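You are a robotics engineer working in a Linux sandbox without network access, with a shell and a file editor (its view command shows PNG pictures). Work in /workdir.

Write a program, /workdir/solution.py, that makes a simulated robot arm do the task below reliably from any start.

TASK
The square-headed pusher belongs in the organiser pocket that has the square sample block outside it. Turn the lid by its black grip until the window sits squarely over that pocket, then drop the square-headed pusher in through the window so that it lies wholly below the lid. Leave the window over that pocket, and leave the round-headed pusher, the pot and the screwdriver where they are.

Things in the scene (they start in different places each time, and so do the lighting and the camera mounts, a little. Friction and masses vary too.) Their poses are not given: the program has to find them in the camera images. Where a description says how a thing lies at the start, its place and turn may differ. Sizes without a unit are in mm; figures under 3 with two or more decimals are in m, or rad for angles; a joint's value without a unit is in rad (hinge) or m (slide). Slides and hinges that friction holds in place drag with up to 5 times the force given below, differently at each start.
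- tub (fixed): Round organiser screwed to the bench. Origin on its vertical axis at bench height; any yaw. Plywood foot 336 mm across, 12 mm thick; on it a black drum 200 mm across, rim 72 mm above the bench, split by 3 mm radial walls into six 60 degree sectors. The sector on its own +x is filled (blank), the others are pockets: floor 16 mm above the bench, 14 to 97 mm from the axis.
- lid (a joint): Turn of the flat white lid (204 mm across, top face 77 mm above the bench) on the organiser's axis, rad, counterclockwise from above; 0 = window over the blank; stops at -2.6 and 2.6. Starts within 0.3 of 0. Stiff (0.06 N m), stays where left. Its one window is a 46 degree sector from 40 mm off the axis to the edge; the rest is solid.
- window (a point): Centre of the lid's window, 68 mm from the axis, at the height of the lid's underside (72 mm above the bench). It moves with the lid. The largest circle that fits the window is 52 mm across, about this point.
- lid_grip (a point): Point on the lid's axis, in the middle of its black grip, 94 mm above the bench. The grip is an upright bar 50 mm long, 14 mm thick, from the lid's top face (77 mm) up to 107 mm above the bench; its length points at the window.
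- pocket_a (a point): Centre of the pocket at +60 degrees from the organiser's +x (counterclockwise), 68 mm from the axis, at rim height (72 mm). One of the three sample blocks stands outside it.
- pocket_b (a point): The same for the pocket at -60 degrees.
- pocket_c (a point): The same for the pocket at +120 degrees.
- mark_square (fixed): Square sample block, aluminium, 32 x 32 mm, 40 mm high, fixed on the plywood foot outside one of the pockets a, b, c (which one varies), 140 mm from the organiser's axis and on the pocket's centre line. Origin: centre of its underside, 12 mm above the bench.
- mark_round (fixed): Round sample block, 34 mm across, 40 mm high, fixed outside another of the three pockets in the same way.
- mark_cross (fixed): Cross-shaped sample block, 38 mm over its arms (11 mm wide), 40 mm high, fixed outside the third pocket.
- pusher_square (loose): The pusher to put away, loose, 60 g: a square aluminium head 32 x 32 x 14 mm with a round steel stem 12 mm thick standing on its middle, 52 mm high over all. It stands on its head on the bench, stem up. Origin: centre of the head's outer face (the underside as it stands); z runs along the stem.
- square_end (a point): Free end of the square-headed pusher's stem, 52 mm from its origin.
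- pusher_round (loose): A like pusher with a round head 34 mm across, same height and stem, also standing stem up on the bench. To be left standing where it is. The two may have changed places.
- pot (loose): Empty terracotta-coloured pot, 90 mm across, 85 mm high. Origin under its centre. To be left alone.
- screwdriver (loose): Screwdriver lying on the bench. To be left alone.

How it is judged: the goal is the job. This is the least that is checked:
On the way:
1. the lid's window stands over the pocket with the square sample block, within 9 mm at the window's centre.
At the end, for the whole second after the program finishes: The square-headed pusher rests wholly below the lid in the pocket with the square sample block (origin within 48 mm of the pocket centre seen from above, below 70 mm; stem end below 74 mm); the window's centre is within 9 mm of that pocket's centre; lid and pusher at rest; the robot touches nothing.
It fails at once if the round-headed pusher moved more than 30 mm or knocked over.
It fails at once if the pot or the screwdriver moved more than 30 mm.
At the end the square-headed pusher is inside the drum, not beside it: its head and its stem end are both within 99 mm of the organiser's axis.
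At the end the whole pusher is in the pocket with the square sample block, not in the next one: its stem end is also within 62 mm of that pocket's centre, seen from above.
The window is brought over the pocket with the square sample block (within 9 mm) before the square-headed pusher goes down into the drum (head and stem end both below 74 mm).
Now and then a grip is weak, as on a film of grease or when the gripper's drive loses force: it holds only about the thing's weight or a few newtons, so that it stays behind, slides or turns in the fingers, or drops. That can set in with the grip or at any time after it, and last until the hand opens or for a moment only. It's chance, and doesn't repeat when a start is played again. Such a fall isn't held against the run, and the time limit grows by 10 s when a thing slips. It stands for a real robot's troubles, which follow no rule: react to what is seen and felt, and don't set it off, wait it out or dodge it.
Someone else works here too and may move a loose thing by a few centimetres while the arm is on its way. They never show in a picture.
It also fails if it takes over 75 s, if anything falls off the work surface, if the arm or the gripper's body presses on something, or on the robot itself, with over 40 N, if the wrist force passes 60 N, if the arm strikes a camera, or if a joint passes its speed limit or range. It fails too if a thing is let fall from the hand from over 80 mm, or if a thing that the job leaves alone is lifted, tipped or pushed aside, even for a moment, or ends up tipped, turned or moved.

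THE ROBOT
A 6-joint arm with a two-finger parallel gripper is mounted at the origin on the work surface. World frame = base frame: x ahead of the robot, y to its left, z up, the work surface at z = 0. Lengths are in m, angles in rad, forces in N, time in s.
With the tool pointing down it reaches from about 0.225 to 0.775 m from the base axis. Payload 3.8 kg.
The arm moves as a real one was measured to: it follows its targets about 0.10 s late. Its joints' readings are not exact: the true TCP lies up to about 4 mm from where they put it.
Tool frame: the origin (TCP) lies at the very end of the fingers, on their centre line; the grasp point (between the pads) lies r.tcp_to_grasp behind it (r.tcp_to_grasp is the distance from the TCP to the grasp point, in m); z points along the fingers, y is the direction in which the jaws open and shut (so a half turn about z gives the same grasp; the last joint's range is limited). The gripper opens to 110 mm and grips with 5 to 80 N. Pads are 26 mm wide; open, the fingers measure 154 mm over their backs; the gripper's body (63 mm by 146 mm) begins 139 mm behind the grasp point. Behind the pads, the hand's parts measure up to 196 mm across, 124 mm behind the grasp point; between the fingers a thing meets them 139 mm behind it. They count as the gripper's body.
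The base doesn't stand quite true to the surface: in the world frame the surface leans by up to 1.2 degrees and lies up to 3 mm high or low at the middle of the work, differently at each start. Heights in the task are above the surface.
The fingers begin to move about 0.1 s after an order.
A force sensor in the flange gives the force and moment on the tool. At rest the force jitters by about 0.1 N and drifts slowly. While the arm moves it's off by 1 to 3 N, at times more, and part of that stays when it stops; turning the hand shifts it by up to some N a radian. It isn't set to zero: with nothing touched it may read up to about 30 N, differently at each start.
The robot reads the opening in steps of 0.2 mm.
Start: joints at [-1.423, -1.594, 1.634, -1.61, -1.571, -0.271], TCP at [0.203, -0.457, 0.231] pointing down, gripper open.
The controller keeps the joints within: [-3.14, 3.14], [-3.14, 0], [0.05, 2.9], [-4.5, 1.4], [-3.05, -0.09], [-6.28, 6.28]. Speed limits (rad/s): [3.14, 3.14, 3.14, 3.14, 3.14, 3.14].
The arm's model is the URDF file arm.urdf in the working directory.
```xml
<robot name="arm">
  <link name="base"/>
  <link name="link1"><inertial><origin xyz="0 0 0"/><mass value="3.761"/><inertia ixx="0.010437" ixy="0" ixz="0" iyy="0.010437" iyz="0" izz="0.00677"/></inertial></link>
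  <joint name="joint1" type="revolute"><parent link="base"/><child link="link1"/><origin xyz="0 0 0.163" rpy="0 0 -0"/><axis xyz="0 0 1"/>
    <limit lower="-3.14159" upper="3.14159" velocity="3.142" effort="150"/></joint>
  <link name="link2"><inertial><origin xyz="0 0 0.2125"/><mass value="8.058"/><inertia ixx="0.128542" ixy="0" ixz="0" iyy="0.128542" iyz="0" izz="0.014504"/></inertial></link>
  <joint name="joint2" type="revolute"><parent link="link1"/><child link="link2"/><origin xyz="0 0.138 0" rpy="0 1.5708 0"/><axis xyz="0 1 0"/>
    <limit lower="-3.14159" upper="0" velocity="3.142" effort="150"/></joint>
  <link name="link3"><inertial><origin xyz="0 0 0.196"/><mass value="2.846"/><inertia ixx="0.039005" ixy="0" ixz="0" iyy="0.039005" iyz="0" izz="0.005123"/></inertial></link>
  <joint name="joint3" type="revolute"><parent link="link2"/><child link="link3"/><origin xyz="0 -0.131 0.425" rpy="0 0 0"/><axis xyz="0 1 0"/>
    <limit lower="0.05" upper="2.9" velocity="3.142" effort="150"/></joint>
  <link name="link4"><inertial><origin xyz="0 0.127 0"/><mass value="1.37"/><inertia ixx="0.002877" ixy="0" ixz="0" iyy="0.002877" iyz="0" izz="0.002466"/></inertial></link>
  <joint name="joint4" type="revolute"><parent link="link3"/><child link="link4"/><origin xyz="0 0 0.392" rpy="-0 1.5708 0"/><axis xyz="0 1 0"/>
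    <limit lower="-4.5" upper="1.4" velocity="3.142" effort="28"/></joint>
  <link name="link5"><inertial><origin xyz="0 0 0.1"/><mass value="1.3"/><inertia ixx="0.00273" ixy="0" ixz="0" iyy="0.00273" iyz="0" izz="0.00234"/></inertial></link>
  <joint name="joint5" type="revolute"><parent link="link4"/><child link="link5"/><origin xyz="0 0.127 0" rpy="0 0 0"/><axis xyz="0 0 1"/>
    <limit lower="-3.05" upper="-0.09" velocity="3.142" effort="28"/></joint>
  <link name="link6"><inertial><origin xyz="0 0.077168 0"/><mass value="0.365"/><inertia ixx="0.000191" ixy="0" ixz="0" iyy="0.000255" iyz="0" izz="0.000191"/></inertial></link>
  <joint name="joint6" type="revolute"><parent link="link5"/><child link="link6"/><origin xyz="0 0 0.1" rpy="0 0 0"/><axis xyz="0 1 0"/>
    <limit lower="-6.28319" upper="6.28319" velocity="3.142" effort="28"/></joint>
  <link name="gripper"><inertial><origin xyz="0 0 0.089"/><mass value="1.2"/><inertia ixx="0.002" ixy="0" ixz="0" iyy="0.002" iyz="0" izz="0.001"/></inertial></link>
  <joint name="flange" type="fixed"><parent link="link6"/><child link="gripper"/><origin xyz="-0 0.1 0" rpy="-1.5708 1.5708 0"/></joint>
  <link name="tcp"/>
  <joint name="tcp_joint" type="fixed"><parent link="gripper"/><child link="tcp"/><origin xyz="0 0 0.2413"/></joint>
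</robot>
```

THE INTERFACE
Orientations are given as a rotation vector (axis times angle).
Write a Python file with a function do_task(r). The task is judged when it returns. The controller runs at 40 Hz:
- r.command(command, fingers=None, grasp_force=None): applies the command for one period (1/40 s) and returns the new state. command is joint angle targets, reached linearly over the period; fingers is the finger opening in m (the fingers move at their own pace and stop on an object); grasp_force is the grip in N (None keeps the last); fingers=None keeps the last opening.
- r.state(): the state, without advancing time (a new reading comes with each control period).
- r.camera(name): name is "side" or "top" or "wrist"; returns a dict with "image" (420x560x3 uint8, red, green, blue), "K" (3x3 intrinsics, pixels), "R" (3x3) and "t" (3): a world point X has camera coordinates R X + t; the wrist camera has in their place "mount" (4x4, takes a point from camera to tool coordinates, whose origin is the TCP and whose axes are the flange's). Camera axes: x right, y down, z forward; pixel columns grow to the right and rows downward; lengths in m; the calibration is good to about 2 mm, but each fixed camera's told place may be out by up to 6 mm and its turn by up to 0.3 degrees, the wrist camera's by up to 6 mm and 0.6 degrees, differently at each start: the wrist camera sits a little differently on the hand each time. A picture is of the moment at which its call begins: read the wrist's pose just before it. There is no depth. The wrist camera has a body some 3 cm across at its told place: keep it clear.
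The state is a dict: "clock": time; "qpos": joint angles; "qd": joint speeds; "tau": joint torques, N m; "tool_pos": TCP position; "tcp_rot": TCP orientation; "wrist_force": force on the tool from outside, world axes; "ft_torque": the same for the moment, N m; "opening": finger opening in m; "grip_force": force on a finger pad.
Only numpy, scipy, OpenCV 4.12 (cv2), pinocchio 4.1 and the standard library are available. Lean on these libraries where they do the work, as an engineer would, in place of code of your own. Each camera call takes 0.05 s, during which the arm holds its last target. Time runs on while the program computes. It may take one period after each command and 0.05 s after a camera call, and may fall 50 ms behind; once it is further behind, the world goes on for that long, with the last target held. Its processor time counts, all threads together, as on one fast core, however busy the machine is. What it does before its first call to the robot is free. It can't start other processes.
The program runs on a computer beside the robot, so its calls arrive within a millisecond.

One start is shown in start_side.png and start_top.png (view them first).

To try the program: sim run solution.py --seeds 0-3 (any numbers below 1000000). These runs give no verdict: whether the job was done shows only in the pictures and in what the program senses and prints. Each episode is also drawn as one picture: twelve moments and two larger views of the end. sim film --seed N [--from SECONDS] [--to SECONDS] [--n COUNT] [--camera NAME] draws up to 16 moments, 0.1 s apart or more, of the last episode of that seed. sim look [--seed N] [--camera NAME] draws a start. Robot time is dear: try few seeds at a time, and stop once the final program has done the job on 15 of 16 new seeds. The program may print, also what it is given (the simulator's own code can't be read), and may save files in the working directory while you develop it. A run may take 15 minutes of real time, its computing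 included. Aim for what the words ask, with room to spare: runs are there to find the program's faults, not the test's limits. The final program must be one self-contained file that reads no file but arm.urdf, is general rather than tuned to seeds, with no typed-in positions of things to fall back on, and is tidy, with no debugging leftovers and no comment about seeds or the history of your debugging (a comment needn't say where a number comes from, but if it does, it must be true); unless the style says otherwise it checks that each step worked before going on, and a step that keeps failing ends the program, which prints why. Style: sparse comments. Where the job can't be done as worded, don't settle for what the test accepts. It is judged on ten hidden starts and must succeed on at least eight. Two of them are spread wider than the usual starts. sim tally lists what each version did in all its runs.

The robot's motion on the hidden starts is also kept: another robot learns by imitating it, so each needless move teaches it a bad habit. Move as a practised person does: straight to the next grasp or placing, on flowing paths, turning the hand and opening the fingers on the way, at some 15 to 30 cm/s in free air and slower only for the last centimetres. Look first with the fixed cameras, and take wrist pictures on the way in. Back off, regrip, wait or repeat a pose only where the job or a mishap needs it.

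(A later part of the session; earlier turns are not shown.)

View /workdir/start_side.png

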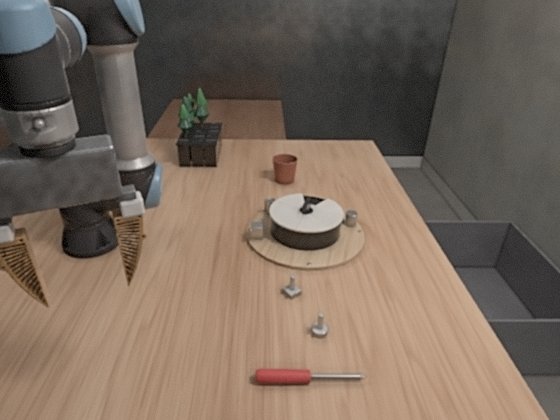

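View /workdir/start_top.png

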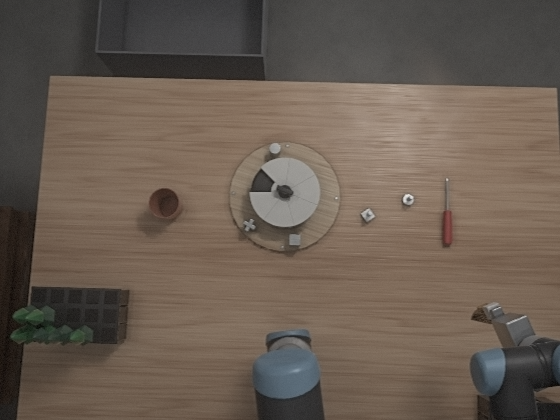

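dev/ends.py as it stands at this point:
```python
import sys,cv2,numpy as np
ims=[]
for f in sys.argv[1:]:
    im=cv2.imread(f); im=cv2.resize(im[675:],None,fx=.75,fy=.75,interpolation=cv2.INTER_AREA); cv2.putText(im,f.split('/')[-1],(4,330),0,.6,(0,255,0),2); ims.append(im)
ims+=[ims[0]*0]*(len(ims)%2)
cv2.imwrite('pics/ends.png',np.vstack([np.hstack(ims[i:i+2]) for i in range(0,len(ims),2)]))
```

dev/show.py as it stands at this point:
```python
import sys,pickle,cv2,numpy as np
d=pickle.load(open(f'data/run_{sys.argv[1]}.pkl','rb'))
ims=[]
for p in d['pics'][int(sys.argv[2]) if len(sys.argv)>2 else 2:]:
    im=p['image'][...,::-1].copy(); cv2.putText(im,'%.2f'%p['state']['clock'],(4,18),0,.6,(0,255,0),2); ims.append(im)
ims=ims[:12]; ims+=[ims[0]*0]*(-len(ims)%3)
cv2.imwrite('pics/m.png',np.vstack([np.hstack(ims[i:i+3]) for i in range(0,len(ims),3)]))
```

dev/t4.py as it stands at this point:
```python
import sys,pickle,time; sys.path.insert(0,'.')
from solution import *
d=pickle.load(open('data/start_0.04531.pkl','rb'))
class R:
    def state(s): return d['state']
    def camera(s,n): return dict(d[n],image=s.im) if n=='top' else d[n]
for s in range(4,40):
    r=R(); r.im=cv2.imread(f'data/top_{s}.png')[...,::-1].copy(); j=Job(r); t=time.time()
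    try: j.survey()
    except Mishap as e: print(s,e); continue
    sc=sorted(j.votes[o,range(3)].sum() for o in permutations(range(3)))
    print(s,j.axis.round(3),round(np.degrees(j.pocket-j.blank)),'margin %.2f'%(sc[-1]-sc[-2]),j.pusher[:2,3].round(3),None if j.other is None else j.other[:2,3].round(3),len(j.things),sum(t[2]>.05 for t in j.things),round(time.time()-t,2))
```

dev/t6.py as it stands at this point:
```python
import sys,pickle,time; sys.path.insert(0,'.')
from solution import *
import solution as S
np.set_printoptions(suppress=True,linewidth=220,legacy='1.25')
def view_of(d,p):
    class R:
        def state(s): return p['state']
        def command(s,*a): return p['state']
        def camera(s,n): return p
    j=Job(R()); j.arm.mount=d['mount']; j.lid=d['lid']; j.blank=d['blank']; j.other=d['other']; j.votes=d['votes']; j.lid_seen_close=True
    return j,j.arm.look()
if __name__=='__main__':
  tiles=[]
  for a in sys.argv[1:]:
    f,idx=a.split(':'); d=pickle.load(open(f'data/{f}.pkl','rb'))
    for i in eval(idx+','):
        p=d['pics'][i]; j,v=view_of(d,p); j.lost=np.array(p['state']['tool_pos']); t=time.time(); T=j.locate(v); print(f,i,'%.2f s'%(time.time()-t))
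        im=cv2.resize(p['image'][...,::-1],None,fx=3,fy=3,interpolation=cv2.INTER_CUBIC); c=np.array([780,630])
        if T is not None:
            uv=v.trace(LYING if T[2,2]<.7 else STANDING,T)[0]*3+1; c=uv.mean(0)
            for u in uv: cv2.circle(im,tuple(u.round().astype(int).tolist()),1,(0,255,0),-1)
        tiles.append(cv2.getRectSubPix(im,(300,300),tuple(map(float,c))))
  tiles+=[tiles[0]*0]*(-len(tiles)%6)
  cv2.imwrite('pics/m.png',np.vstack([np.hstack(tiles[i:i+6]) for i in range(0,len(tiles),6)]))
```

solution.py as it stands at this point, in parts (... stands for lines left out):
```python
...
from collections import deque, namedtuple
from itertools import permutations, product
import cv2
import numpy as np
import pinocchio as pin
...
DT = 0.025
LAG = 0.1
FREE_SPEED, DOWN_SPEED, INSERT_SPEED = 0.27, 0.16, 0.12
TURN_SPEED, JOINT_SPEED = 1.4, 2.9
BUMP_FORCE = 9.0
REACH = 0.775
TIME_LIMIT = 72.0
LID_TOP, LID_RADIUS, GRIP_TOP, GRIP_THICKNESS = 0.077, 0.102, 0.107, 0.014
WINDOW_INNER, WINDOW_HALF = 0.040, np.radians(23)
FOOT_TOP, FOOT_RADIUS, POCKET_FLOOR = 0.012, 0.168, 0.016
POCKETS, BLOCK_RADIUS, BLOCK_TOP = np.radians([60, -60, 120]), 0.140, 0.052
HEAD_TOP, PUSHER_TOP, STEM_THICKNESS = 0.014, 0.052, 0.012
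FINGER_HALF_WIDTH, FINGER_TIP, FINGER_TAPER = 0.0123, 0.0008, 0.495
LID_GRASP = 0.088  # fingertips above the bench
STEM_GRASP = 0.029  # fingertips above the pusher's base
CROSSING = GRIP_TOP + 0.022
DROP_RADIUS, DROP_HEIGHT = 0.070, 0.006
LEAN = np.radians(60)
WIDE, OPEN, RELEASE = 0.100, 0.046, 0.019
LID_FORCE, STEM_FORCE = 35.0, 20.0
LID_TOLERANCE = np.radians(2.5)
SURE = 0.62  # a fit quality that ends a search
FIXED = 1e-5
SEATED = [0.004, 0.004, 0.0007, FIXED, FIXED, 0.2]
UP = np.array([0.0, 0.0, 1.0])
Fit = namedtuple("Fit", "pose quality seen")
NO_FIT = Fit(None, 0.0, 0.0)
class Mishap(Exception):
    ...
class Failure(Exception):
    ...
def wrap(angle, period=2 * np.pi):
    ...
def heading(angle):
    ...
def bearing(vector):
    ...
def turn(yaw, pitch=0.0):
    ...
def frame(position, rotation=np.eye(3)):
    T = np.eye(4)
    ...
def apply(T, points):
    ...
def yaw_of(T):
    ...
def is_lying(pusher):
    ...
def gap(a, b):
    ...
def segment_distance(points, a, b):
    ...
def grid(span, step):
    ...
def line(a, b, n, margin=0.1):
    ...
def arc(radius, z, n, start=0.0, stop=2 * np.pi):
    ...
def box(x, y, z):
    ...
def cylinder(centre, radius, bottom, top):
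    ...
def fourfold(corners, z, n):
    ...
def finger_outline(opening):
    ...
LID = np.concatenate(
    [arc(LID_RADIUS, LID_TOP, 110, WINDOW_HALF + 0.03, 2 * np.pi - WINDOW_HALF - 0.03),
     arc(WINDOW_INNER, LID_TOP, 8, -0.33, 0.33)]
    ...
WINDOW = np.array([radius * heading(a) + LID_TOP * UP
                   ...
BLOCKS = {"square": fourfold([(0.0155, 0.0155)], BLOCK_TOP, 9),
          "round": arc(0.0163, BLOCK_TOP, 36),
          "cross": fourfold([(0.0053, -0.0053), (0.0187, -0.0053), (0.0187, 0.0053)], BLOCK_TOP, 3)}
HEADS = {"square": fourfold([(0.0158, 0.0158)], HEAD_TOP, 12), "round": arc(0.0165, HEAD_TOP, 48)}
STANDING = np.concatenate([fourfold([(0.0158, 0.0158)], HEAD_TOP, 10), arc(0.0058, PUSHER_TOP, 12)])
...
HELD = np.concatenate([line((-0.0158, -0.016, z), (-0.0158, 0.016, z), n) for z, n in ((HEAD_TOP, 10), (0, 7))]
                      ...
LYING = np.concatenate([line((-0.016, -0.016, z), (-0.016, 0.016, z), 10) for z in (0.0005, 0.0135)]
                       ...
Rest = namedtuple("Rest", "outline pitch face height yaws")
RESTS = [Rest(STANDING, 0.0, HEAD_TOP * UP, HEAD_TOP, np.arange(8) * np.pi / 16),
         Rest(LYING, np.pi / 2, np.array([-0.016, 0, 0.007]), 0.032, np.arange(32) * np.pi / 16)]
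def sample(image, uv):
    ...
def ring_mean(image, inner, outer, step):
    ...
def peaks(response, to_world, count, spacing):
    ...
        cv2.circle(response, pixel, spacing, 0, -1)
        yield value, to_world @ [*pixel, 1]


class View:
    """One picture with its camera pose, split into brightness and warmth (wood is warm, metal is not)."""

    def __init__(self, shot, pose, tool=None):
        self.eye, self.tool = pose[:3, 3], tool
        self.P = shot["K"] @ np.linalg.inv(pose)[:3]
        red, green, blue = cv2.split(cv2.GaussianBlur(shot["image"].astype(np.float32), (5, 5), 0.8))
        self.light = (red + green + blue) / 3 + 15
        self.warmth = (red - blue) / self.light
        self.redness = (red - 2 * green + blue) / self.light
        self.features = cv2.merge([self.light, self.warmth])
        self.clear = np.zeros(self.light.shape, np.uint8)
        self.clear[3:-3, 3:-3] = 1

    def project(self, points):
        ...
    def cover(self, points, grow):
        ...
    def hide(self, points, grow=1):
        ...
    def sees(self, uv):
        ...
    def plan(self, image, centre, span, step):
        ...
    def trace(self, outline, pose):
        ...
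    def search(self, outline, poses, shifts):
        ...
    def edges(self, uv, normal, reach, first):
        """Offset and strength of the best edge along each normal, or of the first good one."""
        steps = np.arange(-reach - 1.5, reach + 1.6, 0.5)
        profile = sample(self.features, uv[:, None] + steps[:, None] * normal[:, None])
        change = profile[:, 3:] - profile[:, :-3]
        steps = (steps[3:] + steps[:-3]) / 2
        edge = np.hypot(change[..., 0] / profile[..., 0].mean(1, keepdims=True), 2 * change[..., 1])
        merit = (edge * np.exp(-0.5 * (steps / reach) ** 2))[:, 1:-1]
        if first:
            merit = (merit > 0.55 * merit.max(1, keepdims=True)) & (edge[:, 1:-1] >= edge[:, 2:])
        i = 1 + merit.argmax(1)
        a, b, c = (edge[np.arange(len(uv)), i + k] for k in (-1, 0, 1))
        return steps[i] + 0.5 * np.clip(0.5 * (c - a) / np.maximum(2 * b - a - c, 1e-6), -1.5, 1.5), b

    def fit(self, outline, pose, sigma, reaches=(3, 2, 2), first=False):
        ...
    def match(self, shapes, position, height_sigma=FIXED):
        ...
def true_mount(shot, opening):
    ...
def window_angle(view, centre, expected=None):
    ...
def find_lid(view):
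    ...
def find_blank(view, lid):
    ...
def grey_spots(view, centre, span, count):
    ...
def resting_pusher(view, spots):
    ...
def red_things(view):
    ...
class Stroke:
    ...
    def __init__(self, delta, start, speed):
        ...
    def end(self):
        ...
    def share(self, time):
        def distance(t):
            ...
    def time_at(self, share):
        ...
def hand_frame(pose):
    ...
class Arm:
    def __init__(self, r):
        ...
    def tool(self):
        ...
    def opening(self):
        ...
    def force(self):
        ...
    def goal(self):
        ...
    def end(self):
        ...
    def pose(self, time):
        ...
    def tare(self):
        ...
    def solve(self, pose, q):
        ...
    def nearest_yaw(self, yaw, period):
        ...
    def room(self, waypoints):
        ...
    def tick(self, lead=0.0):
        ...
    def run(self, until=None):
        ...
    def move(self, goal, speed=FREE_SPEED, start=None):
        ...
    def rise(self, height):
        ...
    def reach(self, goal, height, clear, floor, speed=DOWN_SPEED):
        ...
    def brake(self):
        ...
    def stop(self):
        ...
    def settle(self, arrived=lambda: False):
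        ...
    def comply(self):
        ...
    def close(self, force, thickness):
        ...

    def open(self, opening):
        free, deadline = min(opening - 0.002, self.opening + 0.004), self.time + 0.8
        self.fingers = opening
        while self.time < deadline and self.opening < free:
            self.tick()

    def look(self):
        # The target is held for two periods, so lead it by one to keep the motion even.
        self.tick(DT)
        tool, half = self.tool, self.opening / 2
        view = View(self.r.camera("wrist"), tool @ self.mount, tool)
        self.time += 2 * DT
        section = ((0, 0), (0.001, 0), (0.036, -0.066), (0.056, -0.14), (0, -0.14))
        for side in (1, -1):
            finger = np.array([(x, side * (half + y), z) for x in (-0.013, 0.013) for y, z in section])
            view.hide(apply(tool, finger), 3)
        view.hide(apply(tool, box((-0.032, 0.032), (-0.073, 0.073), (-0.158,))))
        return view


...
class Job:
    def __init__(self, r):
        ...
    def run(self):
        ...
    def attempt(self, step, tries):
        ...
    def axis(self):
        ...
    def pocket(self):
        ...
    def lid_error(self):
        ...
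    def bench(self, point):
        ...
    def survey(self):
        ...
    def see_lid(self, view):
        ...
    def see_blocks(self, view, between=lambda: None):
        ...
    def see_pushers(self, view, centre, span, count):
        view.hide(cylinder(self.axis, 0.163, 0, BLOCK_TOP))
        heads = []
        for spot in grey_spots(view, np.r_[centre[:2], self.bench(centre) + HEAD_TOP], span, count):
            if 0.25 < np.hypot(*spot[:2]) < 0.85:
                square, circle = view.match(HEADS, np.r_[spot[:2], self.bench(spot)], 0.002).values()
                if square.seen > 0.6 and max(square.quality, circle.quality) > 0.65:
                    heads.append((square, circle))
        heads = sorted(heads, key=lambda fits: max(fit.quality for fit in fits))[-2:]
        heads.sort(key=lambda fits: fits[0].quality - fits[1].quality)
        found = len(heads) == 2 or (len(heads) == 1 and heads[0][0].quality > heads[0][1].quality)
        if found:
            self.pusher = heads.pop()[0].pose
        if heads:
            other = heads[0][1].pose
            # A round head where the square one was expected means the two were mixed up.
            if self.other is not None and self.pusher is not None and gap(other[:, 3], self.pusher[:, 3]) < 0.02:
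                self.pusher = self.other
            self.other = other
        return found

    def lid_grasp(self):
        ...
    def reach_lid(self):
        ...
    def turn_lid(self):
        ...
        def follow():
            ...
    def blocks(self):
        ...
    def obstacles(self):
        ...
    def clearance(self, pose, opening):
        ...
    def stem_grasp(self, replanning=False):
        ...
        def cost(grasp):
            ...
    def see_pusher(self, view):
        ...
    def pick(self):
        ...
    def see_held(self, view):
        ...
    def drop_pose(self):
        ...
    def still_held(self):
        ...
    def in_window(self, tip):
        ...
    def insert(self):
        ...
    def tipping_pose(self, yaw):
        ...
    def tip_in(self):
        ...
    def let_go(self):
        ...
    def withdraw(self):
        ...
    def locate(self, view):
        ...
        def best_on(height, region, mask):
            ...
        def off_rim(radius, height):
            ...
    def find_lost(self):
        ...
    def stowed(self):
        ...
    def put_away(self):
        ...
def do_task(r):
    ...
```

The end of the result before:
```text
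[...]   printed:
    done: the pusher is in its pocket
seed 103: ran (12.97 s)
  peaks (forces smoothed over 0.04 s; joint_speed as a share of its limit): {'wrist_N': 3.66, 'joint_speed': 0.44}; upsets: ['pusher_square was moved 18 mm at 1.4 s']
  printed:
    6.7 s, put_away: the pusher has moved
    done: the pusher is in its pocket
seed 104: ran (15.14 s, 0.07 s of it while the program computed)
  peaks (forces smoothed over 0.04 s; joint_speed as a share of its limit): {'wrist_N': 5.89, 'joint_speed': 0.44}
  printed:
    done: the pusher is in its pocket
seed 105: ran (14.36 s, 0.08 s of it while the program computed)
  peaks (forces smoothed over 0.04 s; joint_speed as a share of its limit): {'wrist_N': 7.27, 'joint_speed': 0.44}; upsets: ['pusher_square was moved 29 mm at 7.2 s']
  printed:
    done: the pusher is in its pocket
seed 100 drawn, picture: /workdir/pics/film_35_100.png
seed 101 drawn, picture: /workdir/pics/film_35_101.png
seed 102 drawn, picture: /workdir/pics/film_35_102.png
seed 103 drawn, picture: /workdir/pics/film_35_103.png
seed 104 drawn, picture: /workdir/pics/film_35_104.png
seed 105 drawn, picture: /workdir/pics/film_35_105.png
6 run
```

```bash
cd /workdir; python3 dev/ends.py pics/film_35_10?.png pics/film_28_5.png pics/film_29_12.png; sim run dev/rec.py --seeds 100 | tee /tmp/o; k=$(grep KEY /tmp/o | awk '{print $2}'); python3 dev/show.py $k 4; cp data/run_$k.pkl data/miss100.pkl
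```

View /workdir/pics/ends.png

View /workdir/pics/m.png

```text
seed 100: ran (13.75 s, 0.05 s of it while the program computed)
  peaks (forces smoothed over 0.04 s; joint_speed as a share of its limit): {'wrist_N': 7.83, 'joint_speed': 0.54}
  printed:
      0.00 see_pushers ->True (array([ 525.5, -160.3,   -0. ]), '31.2') (179 ms)
      2.42 see_lid ->False (array([498.6, 135. ,  -0. ]), 'err -59.9', array([0., 0.])) (19 ms)
      2.92 see_lid ->True (array([499.1, 146.3,  -2.3]), 'err -60.7', array([-0.16,  0.36])) (12 ms)
      5.17 see_lid ->True (array([498.5, 145.5,  -2.9]), 'err 0.1', array([-0.05,  0.35])) (12 ms)
      6.35 see_pushers ->False (array([ 526.3, -149.5,   -2.3]), '31.2') (27 ms)
      6.60 see_pushers ->True (array([ 527.7, -154.3,    0.3]), '30.1') (35 ms)
      6.85 see_pushers ->False (array([ 527.7, -154.3,    0.3]), '30.1') (28 ms)
    6.8 s, put_away: the pusher is not where it was
      7.38 see_lid ->False (array([498.5, 145.5,  -2.9]), 'err 0.2', array([-0.05,  0.35])) (12 ms)
      7.65 see_pushers ->True (array([ 526.2, -149. ,   -2.8]), '30.7') (23 ms)
      9.95 see_held -> (array([-0.2, -0.2, 30. ]), '0.2') (4 ms)
      9.95 see_lid ->False (array([498.5, 145.5,  -2.9]), 'err 0.2', array([-0.05,  0.35])) (11 ms)
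      10.45 see_held -> (array([-0.3, -0. , 29.9]), '0.3') (4 ms)
      10.45 see_lid ->False (array([498.5, 145.5,  -2.9]), 'err 0.2', array([-0.05,  0.35])) (7 ms)
      12.40 see_lid ->True (array([499.3, 145.6,  -3.3]), 'err 0.2', array([0.19, 0.38])) (8 ms)
    done: the pusher is in its pocket
    votes [[1.1, 1.8, 0.6], [0.9, 0.8, 0.5], [0.7, 0.8, 1.7]]
    KEY 0.03783
seed 100 drawn, picture: /workdir/pics/film_36_100.png
1 run
```

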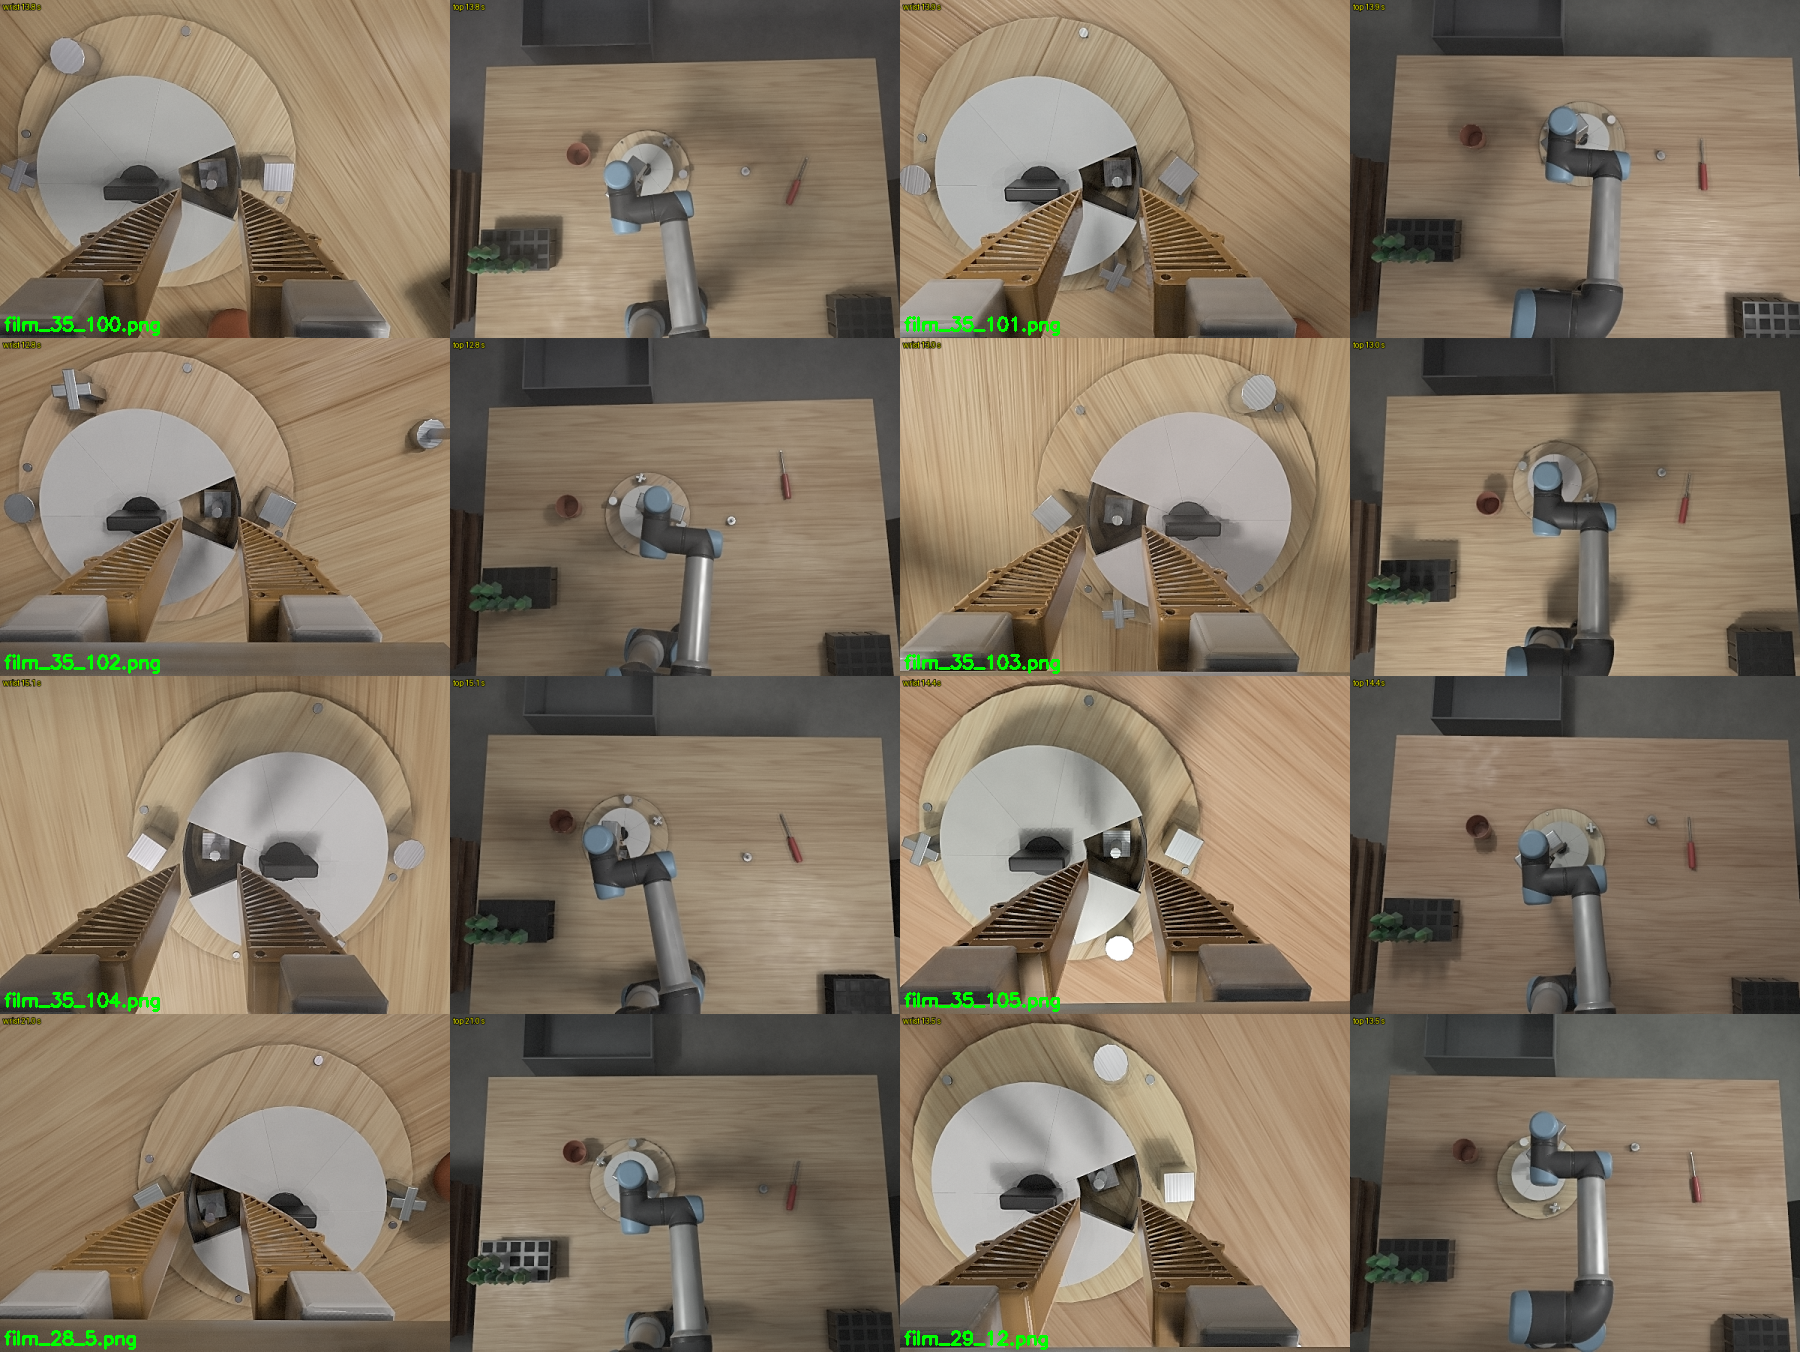

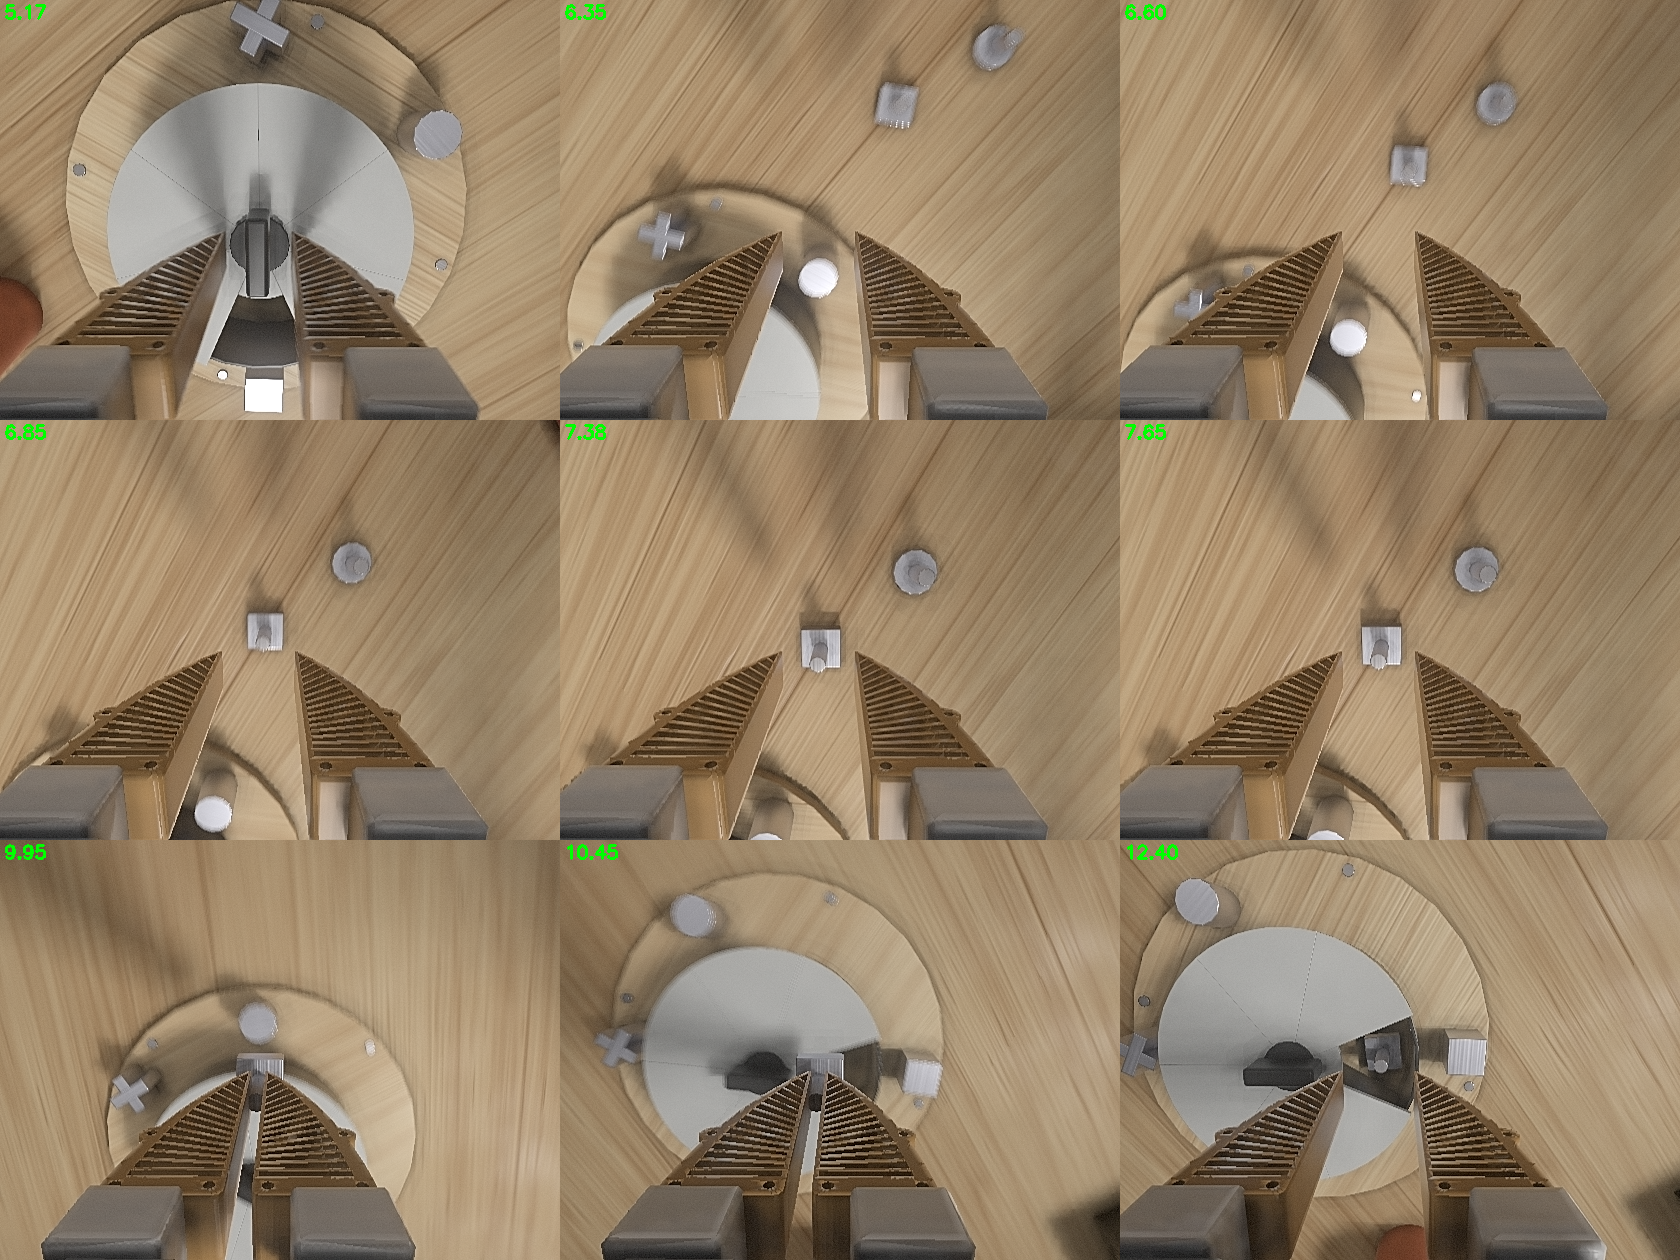

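```bash
cd /workdir; cat > dev/t10.py <<'E'
import sys,glob; sys.path.insert(0,'dev'); from t6 import *
for f in sorted(glob.glob('data/run_*')):
    d=pickle.load(open(f,'rb')); L=d['log']; T=np.array([s['clock'] for q,_,s in L]); X=np.array([s['tool_pos'] for q,_,s in L]); out=[];po=[]
    for i,p in enumerate(d['pics']):
        if i<2: continue
        k=np.argmin(abs(T-p['state']['clock'])); vel=(X[k]-X[k-1])/(T[k]-T[k-1]); j,v=view_of(d,p)
        c=j.axis; a=window_angle(v,c,yaw_of(j.lid)) if i<4 else yaw_of(j.lid)
        pose=v.search(LID[::3],[frame(j.lid[:3,3],j.lid[:3,:3]@turn(a-yaw_of(j.lid)))],grid(.006,.002)); fit=v.fit(LID,pose,[.005]*3+[.004]*2+[.05],(6,4,2,2))
        if fit.seen>.4: out.append('v%d q%.2f e%.1f'%(100*np.linalg.norm(vel),fit.quality,1000*gap(apply(fit.pose,LID_TOP*UP),c)))
        if 4<i<8 and p['state']['opening']>.04:
            v.hide(cylinder(j.axis,.163,0,BLOCK_TOP)); tp=p['state']['tool_pos']
            for s in grey_spots(v,np.r_[tp[:2],j.bench(tp)+HEAD_TOP],.16,2):
                sq,ci=v.match(HEADS,np.r_[s[:2],j.bench(s)],.002).values()
                if sq.seen>.6: po.append('v%d %.2f/%.2f %s'%(100*np.linalg.norm(vel),sq.quality,ci.quality,(sq.pose[:3,3]*1000).round(1) if sq.quality>ci.quality else ''))
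    print(f[9:16],' | '.join(out)); print('        ',' | '.join(po))
E
python3 dev/t10.py
```

```text
0.02141 v27 q0.74 e2.0 | v15 q0.98 e1.6 | v0 q0.94 e1.2 | v0 q0.95 e0.9 | v0 q0.94 e0.8 | v15 q0.90 e0.8 | v27 q0.86 e1.3 | v23 q0.92 e1.2 | v2 q0.96 e0.1
         v27 0.77/0.37 [ 492.3 -142.2   -2.4] | v27 0.50/0.82  | v15 0.74/0.33 [ 492.2 -141.1   -3. ] | v15 0.43/0.87 
0.02665 v27 q0.94 e0.8 | v15 q0.95 e1.0 | v0 q0.90 e1.1 | v27 q0.80 e0.6 | v0 q0.90 e0.7 | v0 q0.88 e0.1
         v27 0.87/0.45 [ 543.1 -246.4   -4.3] | v27 0.45/0.84  | v16 0.43/0.94  | v16 0.88/0.42 [ 543.2 -246.    -4.5] | v0 0.49/0.81 
0.03158 v27 q0.98 e1.8 | v14 q0.98 e1.3 | v0 q0.93 e1.5 | v0 q0.96 e2.2 | v0 q0.98 e0.0
         v27 0.98/0.39 [ 547.1 -282.5   -4.6] | v27 0.47/0.94  | v16 0.94/0.42 [ 547.1 -281.7   -4. ] | v0 0.44/0.96  | v0 0.53/0.41 [ 573.1 -182.8   -3.2]
0.03442 v27 q0.94 e1.8 | v15 q0.92 e2.0 | v0 q0.91 e1.1 | v27 q0.93 e0.7 | v0 q0.83 e0.1 | v0 q0.91 e0.2 | v1 q0.93 e0.3 | v9 q0.93 e0.4 | v15 q0.92 e0.1 | v22 q0.83 e0.7 | v2 q0.81 e0.0
         v25 0.85/0.34 [ 563.1 -257.3   -4.5] | v25 0.47/0.82  | v19 0.78/0.29 [ 563.4 -256.9   -4.9] | v19 0.51/0.83 
0.03783 v27 q0.41 e1.1 | v15 q0.93 e0.7 | v0 q0.95 e0.7 | v22 q0.73 e0.3 | v2 q0.91 e0.0
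         v27 0.49/0.34 [ 527.2 -154.2    0.3] | v25 0.51/0.52  | v25 0.70/0.36 [ 527.6 -154.3   -0.1] | v16 0.45/0.86  | v16 0.61/0.31 [ 526.9 -151.1   -2.1]
0.04312 v27 q0.88 e1.2 | v15 q0.95 e0.6 | v0 q0.91 e0.6 | v27 q0.76 e1.1 | v23 q0.88 e0.3 | v2 q0.94 e0.1
         v27 0.89/0.43 [ 467.9 -295.     0.9] | v16 0.91/0.43 [ 468.  -294.3    0.8]
0.04531 v27 q0.98 e1.1 | v15 q0.98 e0.5 | v0 q0.97 e1.2 | v27 q0.91 e0.8 | v22 q0.93 e0.1 | v0 q0.87 e0.1
         v27 0.96/0.41 [ 574.4 -202.6   -2.5] | v27 0.35/0.87  | v15 0.88/0.42 [ 574.1 -202.7   -2.3]
0.05081 v27 q0.96 e1.6 | v14 q0.96 e1.5 | v0 q0.95 e1.3 | v27 q0.97 e1.5 | v0 q0.95 e0.8 | v0 q0.96 e1.0 | v3 q0.96 e1.1 | v15 q0.97 e1.9 | v16 q0.97 e1.7 | v23 q0.88 e0.4 | v2 q0.79 e0.1
         v25 0.82/0.34 [ 432.7 -180.6   -3.1] | v25 0.47/0.85  | v17 0.86/0.38 [ 432.1 -180.7   -4. ] | v17 0.51/0.81 
0.05229 v27 q0.96 e0.7 | v15 q0.96 e0.4 | v0 q0.93 e0.1 | v26 q0.89 e0.4 | v0 q0.88 e0.1
         v27 0.47/0.93  | v27 0.87/0.46 [ 558.1 -332.6  -10.4] | v16 0.45/0.92  | v16 0.95/0.45 [ 558.5 -332.6  -10.7] | v0 0.43/0.82  | v0 0.40/0.41 
0.05517 v27 q0.92 e2.2 | v15 q0.97 e0.5 | v0 q0.92 e0.6 | v21 q0.95 e0.6 | v0 q0.80 e0.5 | v0 q0.85 e0.2 | v0 q0.96 e0.0
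         v27 0.95/0.41 [ 541.2 -234.8   -0.7] | v27 0.41/0.82  | v15 0.86/0.45 [ 541.1 -234.    -1.3] | v15 0.44/0.81 
0.05527 v27 q0.96 e2.2 | v15 q0.97 e1.7 | v0 q0.92 e1.2 | v0 q0.96 e0.4 | v21 q0.95 e0.6 | v27 q0.97 e0.2 | v0 q0.97 e0.0
         v25 0.95/0.49 [ 536.8 -203.6   -4.7] | v15 0.89/0.41 [ 536.9 -203.8   -5.7] | v15 0.47/0.83 
0.06250 v27 q0.91 e1.3 | v14 q0.97 e0.3 | v0 q0.93 e0.6 | v27 q0.93 e1.5 | v21 q0.85 e0.6 | v2 q0.94 e0.1
         v27 0.82/0.37 [ 396.8 -191.3    0.1] | v16 0.76/0.44 [ 397.5 -189.1   -2.2]
0.06678 v27 q0.83 e2.7 | v15 q0.90 e2.3 | v0 q0.91 e1.4 | v27 q0.66 e2.5 | v0 q0.95 e0.1
         v27 0.73/0.40 [ 349.4 -253.3   -4.3] | v16 0.83/0.53 [ 348.9 -251.8   -5.9] | v0 0.56/0.39 [ 450.3 -123.9   -5.1]
0.06804 v27 q0.97 e0.3 | v15 q0.98 e0.1 | v0 q0.98 e1.0 | v27 q0.89 e0.6 | v22 q0.96 e0.7 | v0 q0.97 e0.0
         v27 0.45/0.91  | v15 0.92/0.43 [ 528.3 -185.3   -3.9] | v15 0.41/0.90  | v15 0.90/0.43 [ 528.4 -185.4   -3.5] | v15 0.41/0.89
```

```bash
cd /workdir; cp solution.py dev/sol_v1.py; python3 - <<'E'
s=open('/workdir/solution.py').read()
def rep(a,b):
    global s
    assert s.count(a)==1,a
    s=s.replace(a,b)
rep("def __init__(self, shot, pose, tool=None):\n        self.eye, self.tool = pose[:3, 3], tool","def __init__(self, shot, pose, tool=None, smoothing=0.8):\n        self.eye, self.tool, self.smoothing = pose[:3, 3], tool, smoothing")
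rep("(5, 5), 0.8))","(0, 0), smoothing))")
rep("2 * b - a - c, 1e-6), -1.5, 1.5), b","2 * b - a - c, 1e-6), -1.5, 1.5), b * self.smoothing / 0.8")
rep("        return steps[i] + 0.5 * np.clip(0.5 * (c - a) / np.maximum(2 * b - a - c, 1e-6), -1.5, 1.5), b * self.smoothing / 0.8","        between = np.clip(0.5 * (c - a) / np.maximum(2 * b - a - c, 1e-6), -1.5, 1.5)\n        return steps[i] + 0.5 * between, b * self.smoothing / 0.8")
rep("    def look(self):\n","    def look(self, smoothing=0.8):\n")
rep("tool @ self.mount, tool)","tool @ self.mount, tool, smoothing)")
open('/workdir/solution.py','w').write(s)
E
sed -i 's/j.arm.look()/j.arm.look(float(__import__("os").environ.get("SM",.8)))/' dev/t6.py
for sm in 1.3 1.7; do echo SM $sm; SM=$sm python3 dev/t10.py | grep -A1 "0.03783\|0.06678\|0.06250\|0.04531\|0.02141\|0.03442"; done
```

```text
SM 1.3
0.02141 v27 q0.77 e1.9 | v15 q0.98 e1.6 | v0 q0.94 e1.2 | v0 q0.95 e0.9 | v0 q0.93 e0.7 | v15 q0.89 e0.8 | v27 q0.88 e1.3 | v23 q0.95 e1.1 | v2 q0.95 e0.1
         v27 0.83/0.39 [ 492.2 -142.    -1.8] | v27 0.53/0.90  | v15 0.78/0.31 [ 492.  -141.3   -2.4] | v15 0.43/0.89 
--
0.03442 v27 q0.96 e1.7 | v15 q0.91 e1.9 | v0 q0.89 e1.0 | v27 q0.95 e0.8 | v0 q0.83 e0.0 | v0 q0.91 e0.2 | v1 q0.92 e0.3 | v9 q0.93 e0.4 | v15 q0.91 e0.1 | v22 q0.84 e0.7 | v2 q0.81 e0.1
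         v25 0.87/0.36 [ 562.9 -256.8   -3.2] | v25 0.45/0.82  | v19 0.84/0.29 [ 563.2 -256.7   -4. ] | v19 0.51/0.87 
0.03783 v27 q0.44 e0.8 | v15 q0.96 e0.7 | v0 q0.96 e0.7 | v22 q0.74 e0.5 | v2 q0.86 e0.1
         v27 0.56/0.32 [ 527.1 -153.9    0.7] | v25 0.48/0.54  | v25 0.69/0.31 [ 527.5 -154.1    0.1] | v16 0.43/0.90  | v16 0.70/0.33 [ 526.9 -151.2   -1.8]
--
0.04531 v27 q0.97 e1.0 | v15 q0.98 e0.5 | v0 q0.96 e1.1 | v27 q0.92 e0.7 | v22 q0.93 e0.1 | v0 q0.84 e0.1
         v27 0.98/0.43 [ 574.6 -202.4   -1.6] | v27 0.37/0.83  | v15 0.90/0.43 [ 574.4 -202.8   -1.3]
--
0.06250 v27 q0.92 e1.2 | v14 q0.59 e0.2 | v0 q0.93 e0.6 | v27 q0.95 e1.5 | v21 q0.85 e0.6 | v2 q0.94 e0.1
         v27 0.80/0.31 [ 396.8 -191.3    0.4] | v16 0.80/0.38 [ 397.5 -189.3   -1.6]
0.06678 v27 q0.86 e2.8 | v15 q0.92 e2.4 | v0 q0.92 e1.3 | v27 q0.69 e2.5 | v0 q0.95 e0.1
         v27 0.65/0.35 [ 349.4 -253.4   -3.6] | v16 0.86/0.48 [ 349.  -252.1   -4.8] | v0 0.55/0.40 [ 450.  -124.2   -5. ]
SM 1.7
0.02141 v27 q0.78 e1.9 | v15 q0.98 e1.5 | v0 q0.94 e1.2 | v0 q0.95 e0.9 | v0 q0.92 e0.7 | v15 q0.88 e0.9 | v27 q0.89 e1.4 | v23 q0.95 e1.2 | v2 q0.92 e0.2
         v27 0.83/0.40 [ 492.1 -142.    -1.3] | v27 0.48/0.92  | v15 0.79/0.31 [ 491.8 -141.5   -1.8] | v15 0.38/0.92 
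--
0.03442 v27 q0.96 e1.6 | v15 q0.91 e1.9 | v0 q0.88 e1.0 | v27 q0.95 e0.7 | v0 q0.83 e0.0 | v0 q0.89 e0.3 | v1 q0.89 e0.3 | v9 q0.90 e0.4 | v15 q0.89 e0.1 | v22 q0.85 e0.7 | v2 q0.82 e0.1
         v25 0.86/0.38 [ 562.8 -256.6   -2.6] | v25 0.44/0.83  | v19 0.85/0.35 [ 563.  -256.5   -3.4] | v19 0.40/0.88 
0.03783 v27 q0.46 e0.9 | v15 q0.95 e0.7 | v0 q0.94 e0.6 | v22 q0.77 e0.7 | v2 q0.86 e0.2
         v27 0.53/0.33 [ 527.  -153.7    0.9] | v25 0.46/0.65  | v25 0.58/0.32 [ 526.6 -152.7    0.2] | v16 0.42/0.91  | v16 0.73/0.35 [ 526.9 -151.3   -1.4]
--
0.04531 v27 q0.96 e0.9 | v15 q0.98 e0.4 | v0 q0.95 e1.1 | v27 q0.90 e0.7 | v22 q0.92 e0.1 | v0 q0.84 e0.2
         v27 0.98/0.45 [ 574.7 -202.3   -0.8] | v27 0.43/0.82  | v15 0.88/0.46 [ 574.6 -202.9   -0.5]
--
0.06250 v27 q0.93 e1.1 | v14 q0.59 e0.2 | v0 q0.91 e0.6 | v27 q0.94 e1.5 | v21 q0.84 e0.6 | v2 q0.94 e0.2
         v27 0.77/0.32 [ 396.9 -191.3    0.6] | v16 0.82/0.37 [ 397.6 -189.5   -1.1]
0.06678 v27 q0.88 e2.9 | v15 q0.92 e2.4 | v0 q0.93 e1.3 | v27 q0.70 e2.5 | v0 q0.94 e0.3
         v27 0.63/0.35 [ 349.3 -253.5   -3.3] | v16 0.84/0.47 [ 349.3 -252.4   -4.1] | v0 0.53/0.35 [ 450.  -124.3   -5. ]
```

```bash
cd /workdir; cp dev/sol_v1.py solution.py; sed -i 's/j.arm.look(float.*))$/j.arm.look()/' dev/t6.py; python3 - <<'E'
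s=open('/workdir/solution.py').read()
a='''                if square.seen > 0.6 and max(square.quality, circle.quality) > 0.65:
'''
assert a in s
s=s.replace(a,'''                worse, better = sorted((square.quality, circle.quality))
                if square.seen > 0.6 and (better > 0.65 or better > max(0.5, worse + 0.18)):
''')
open('/workdir/solution.py','w').write(s)
E
python3 dev/t4.py | awk '/not/{print} END{print NR}'; sim run solution.py --seeds 200-207
```

```text
36
seed 200: ran (13.68 s, 0.06 s of it while the program computed)
  peaks (forces smoothed over 0.04 s; joint_speed as a share of its limit): {'wrist_N': 3.92, 'joint_speed': 0.44}
  printed:
    done: the pusher is in its pocket
seed 201: ran (14.01 s, 0.06 s of it while the program computed)
  peaks (forces smoothed over 0.04 s; joint_speed as a share of its limit): {'wrist_N': 3.84, 'joint_speed': 0.51}
  printed:
    done: the pusher is in its pocket
seed 202: ran (13.3 s)
  peaks (forces smoothed over 0.04 s; joint_speed as a share of its limit): {'wrist_N': 9.37, 'joint_speed': 0.44}
  printed:
    done: the pusher is in its pocket
seed 203: ran (14.57 s, 0.05 s of it while the program computed)
  peaks (forces smoothed over 0.04 s; joint_speed as a share of its limit): {'wrist_N': 3.8, 'joint_speed': 0.44}; upsets: ['pusher_square was moved 23 mm at 7.5 s']
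  printed:
    done: the pusher is in its pocket
seed 204: ran (14.15 s)
  peaks (forces smoothed over 0.04 s; joint_speed as a share of its limit): {'wrist_N': 4.51, 'joint_speed': 0.44}
  printed:
    done: the pusher is in its pocket
seed 205: ran (12.32 s)
  peaks (forces smoothed over 0.04 s; joint_speed as a share of its limit): {'wrist_N': 5.88, 'joint_speed': 0.45}; upsets: ['pusher_square was moved 21 mm at 1.7 s']
  printed:
    done: the pusher is in its pocket
seed 206: ran (13.32 s)
  peaks (forces smoothed over 0.04 s; joint_speed as a share of its limit): {'wrist_N': 4.33, 'joint_speed': 0.45}; upsets: ['pusher_square was moved 22 mm at 6.5 s']
  printed:
    done: the pusher is in its pocket
seed 207: ran (15.52 s)
  peaks (forces smoothed over 0.04 s; joint_speed as a share of its limit): {'wrist_N': 6.1, 'joint_speed': 0.44}; upsets: ['pusher_square was moved 16 mm at 7.2 s']
  printed:
    done: the pusher is in its pocket
seed 200 drawn, picture: /workdir/pics/film_44_200.png
seed 201 drawn, picture: /workdir/pics/film_44_201.png
seed 202 drawn, picture: /workdir/pics/film_44_202.png
seed 203 drawn, picture: /workdir/pics/film_44_203.png
seed 204 drawn, picture: /workdir/pics/film_44_204.png
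seed 205 drawn, picture: /workdir/pics/film_44_205.png
seed 206 drawn, picture: /workdir/pics/film_44_206.png
seed 207 drawn, picture: /workdir/pics/film_44_207.png
8 run
```

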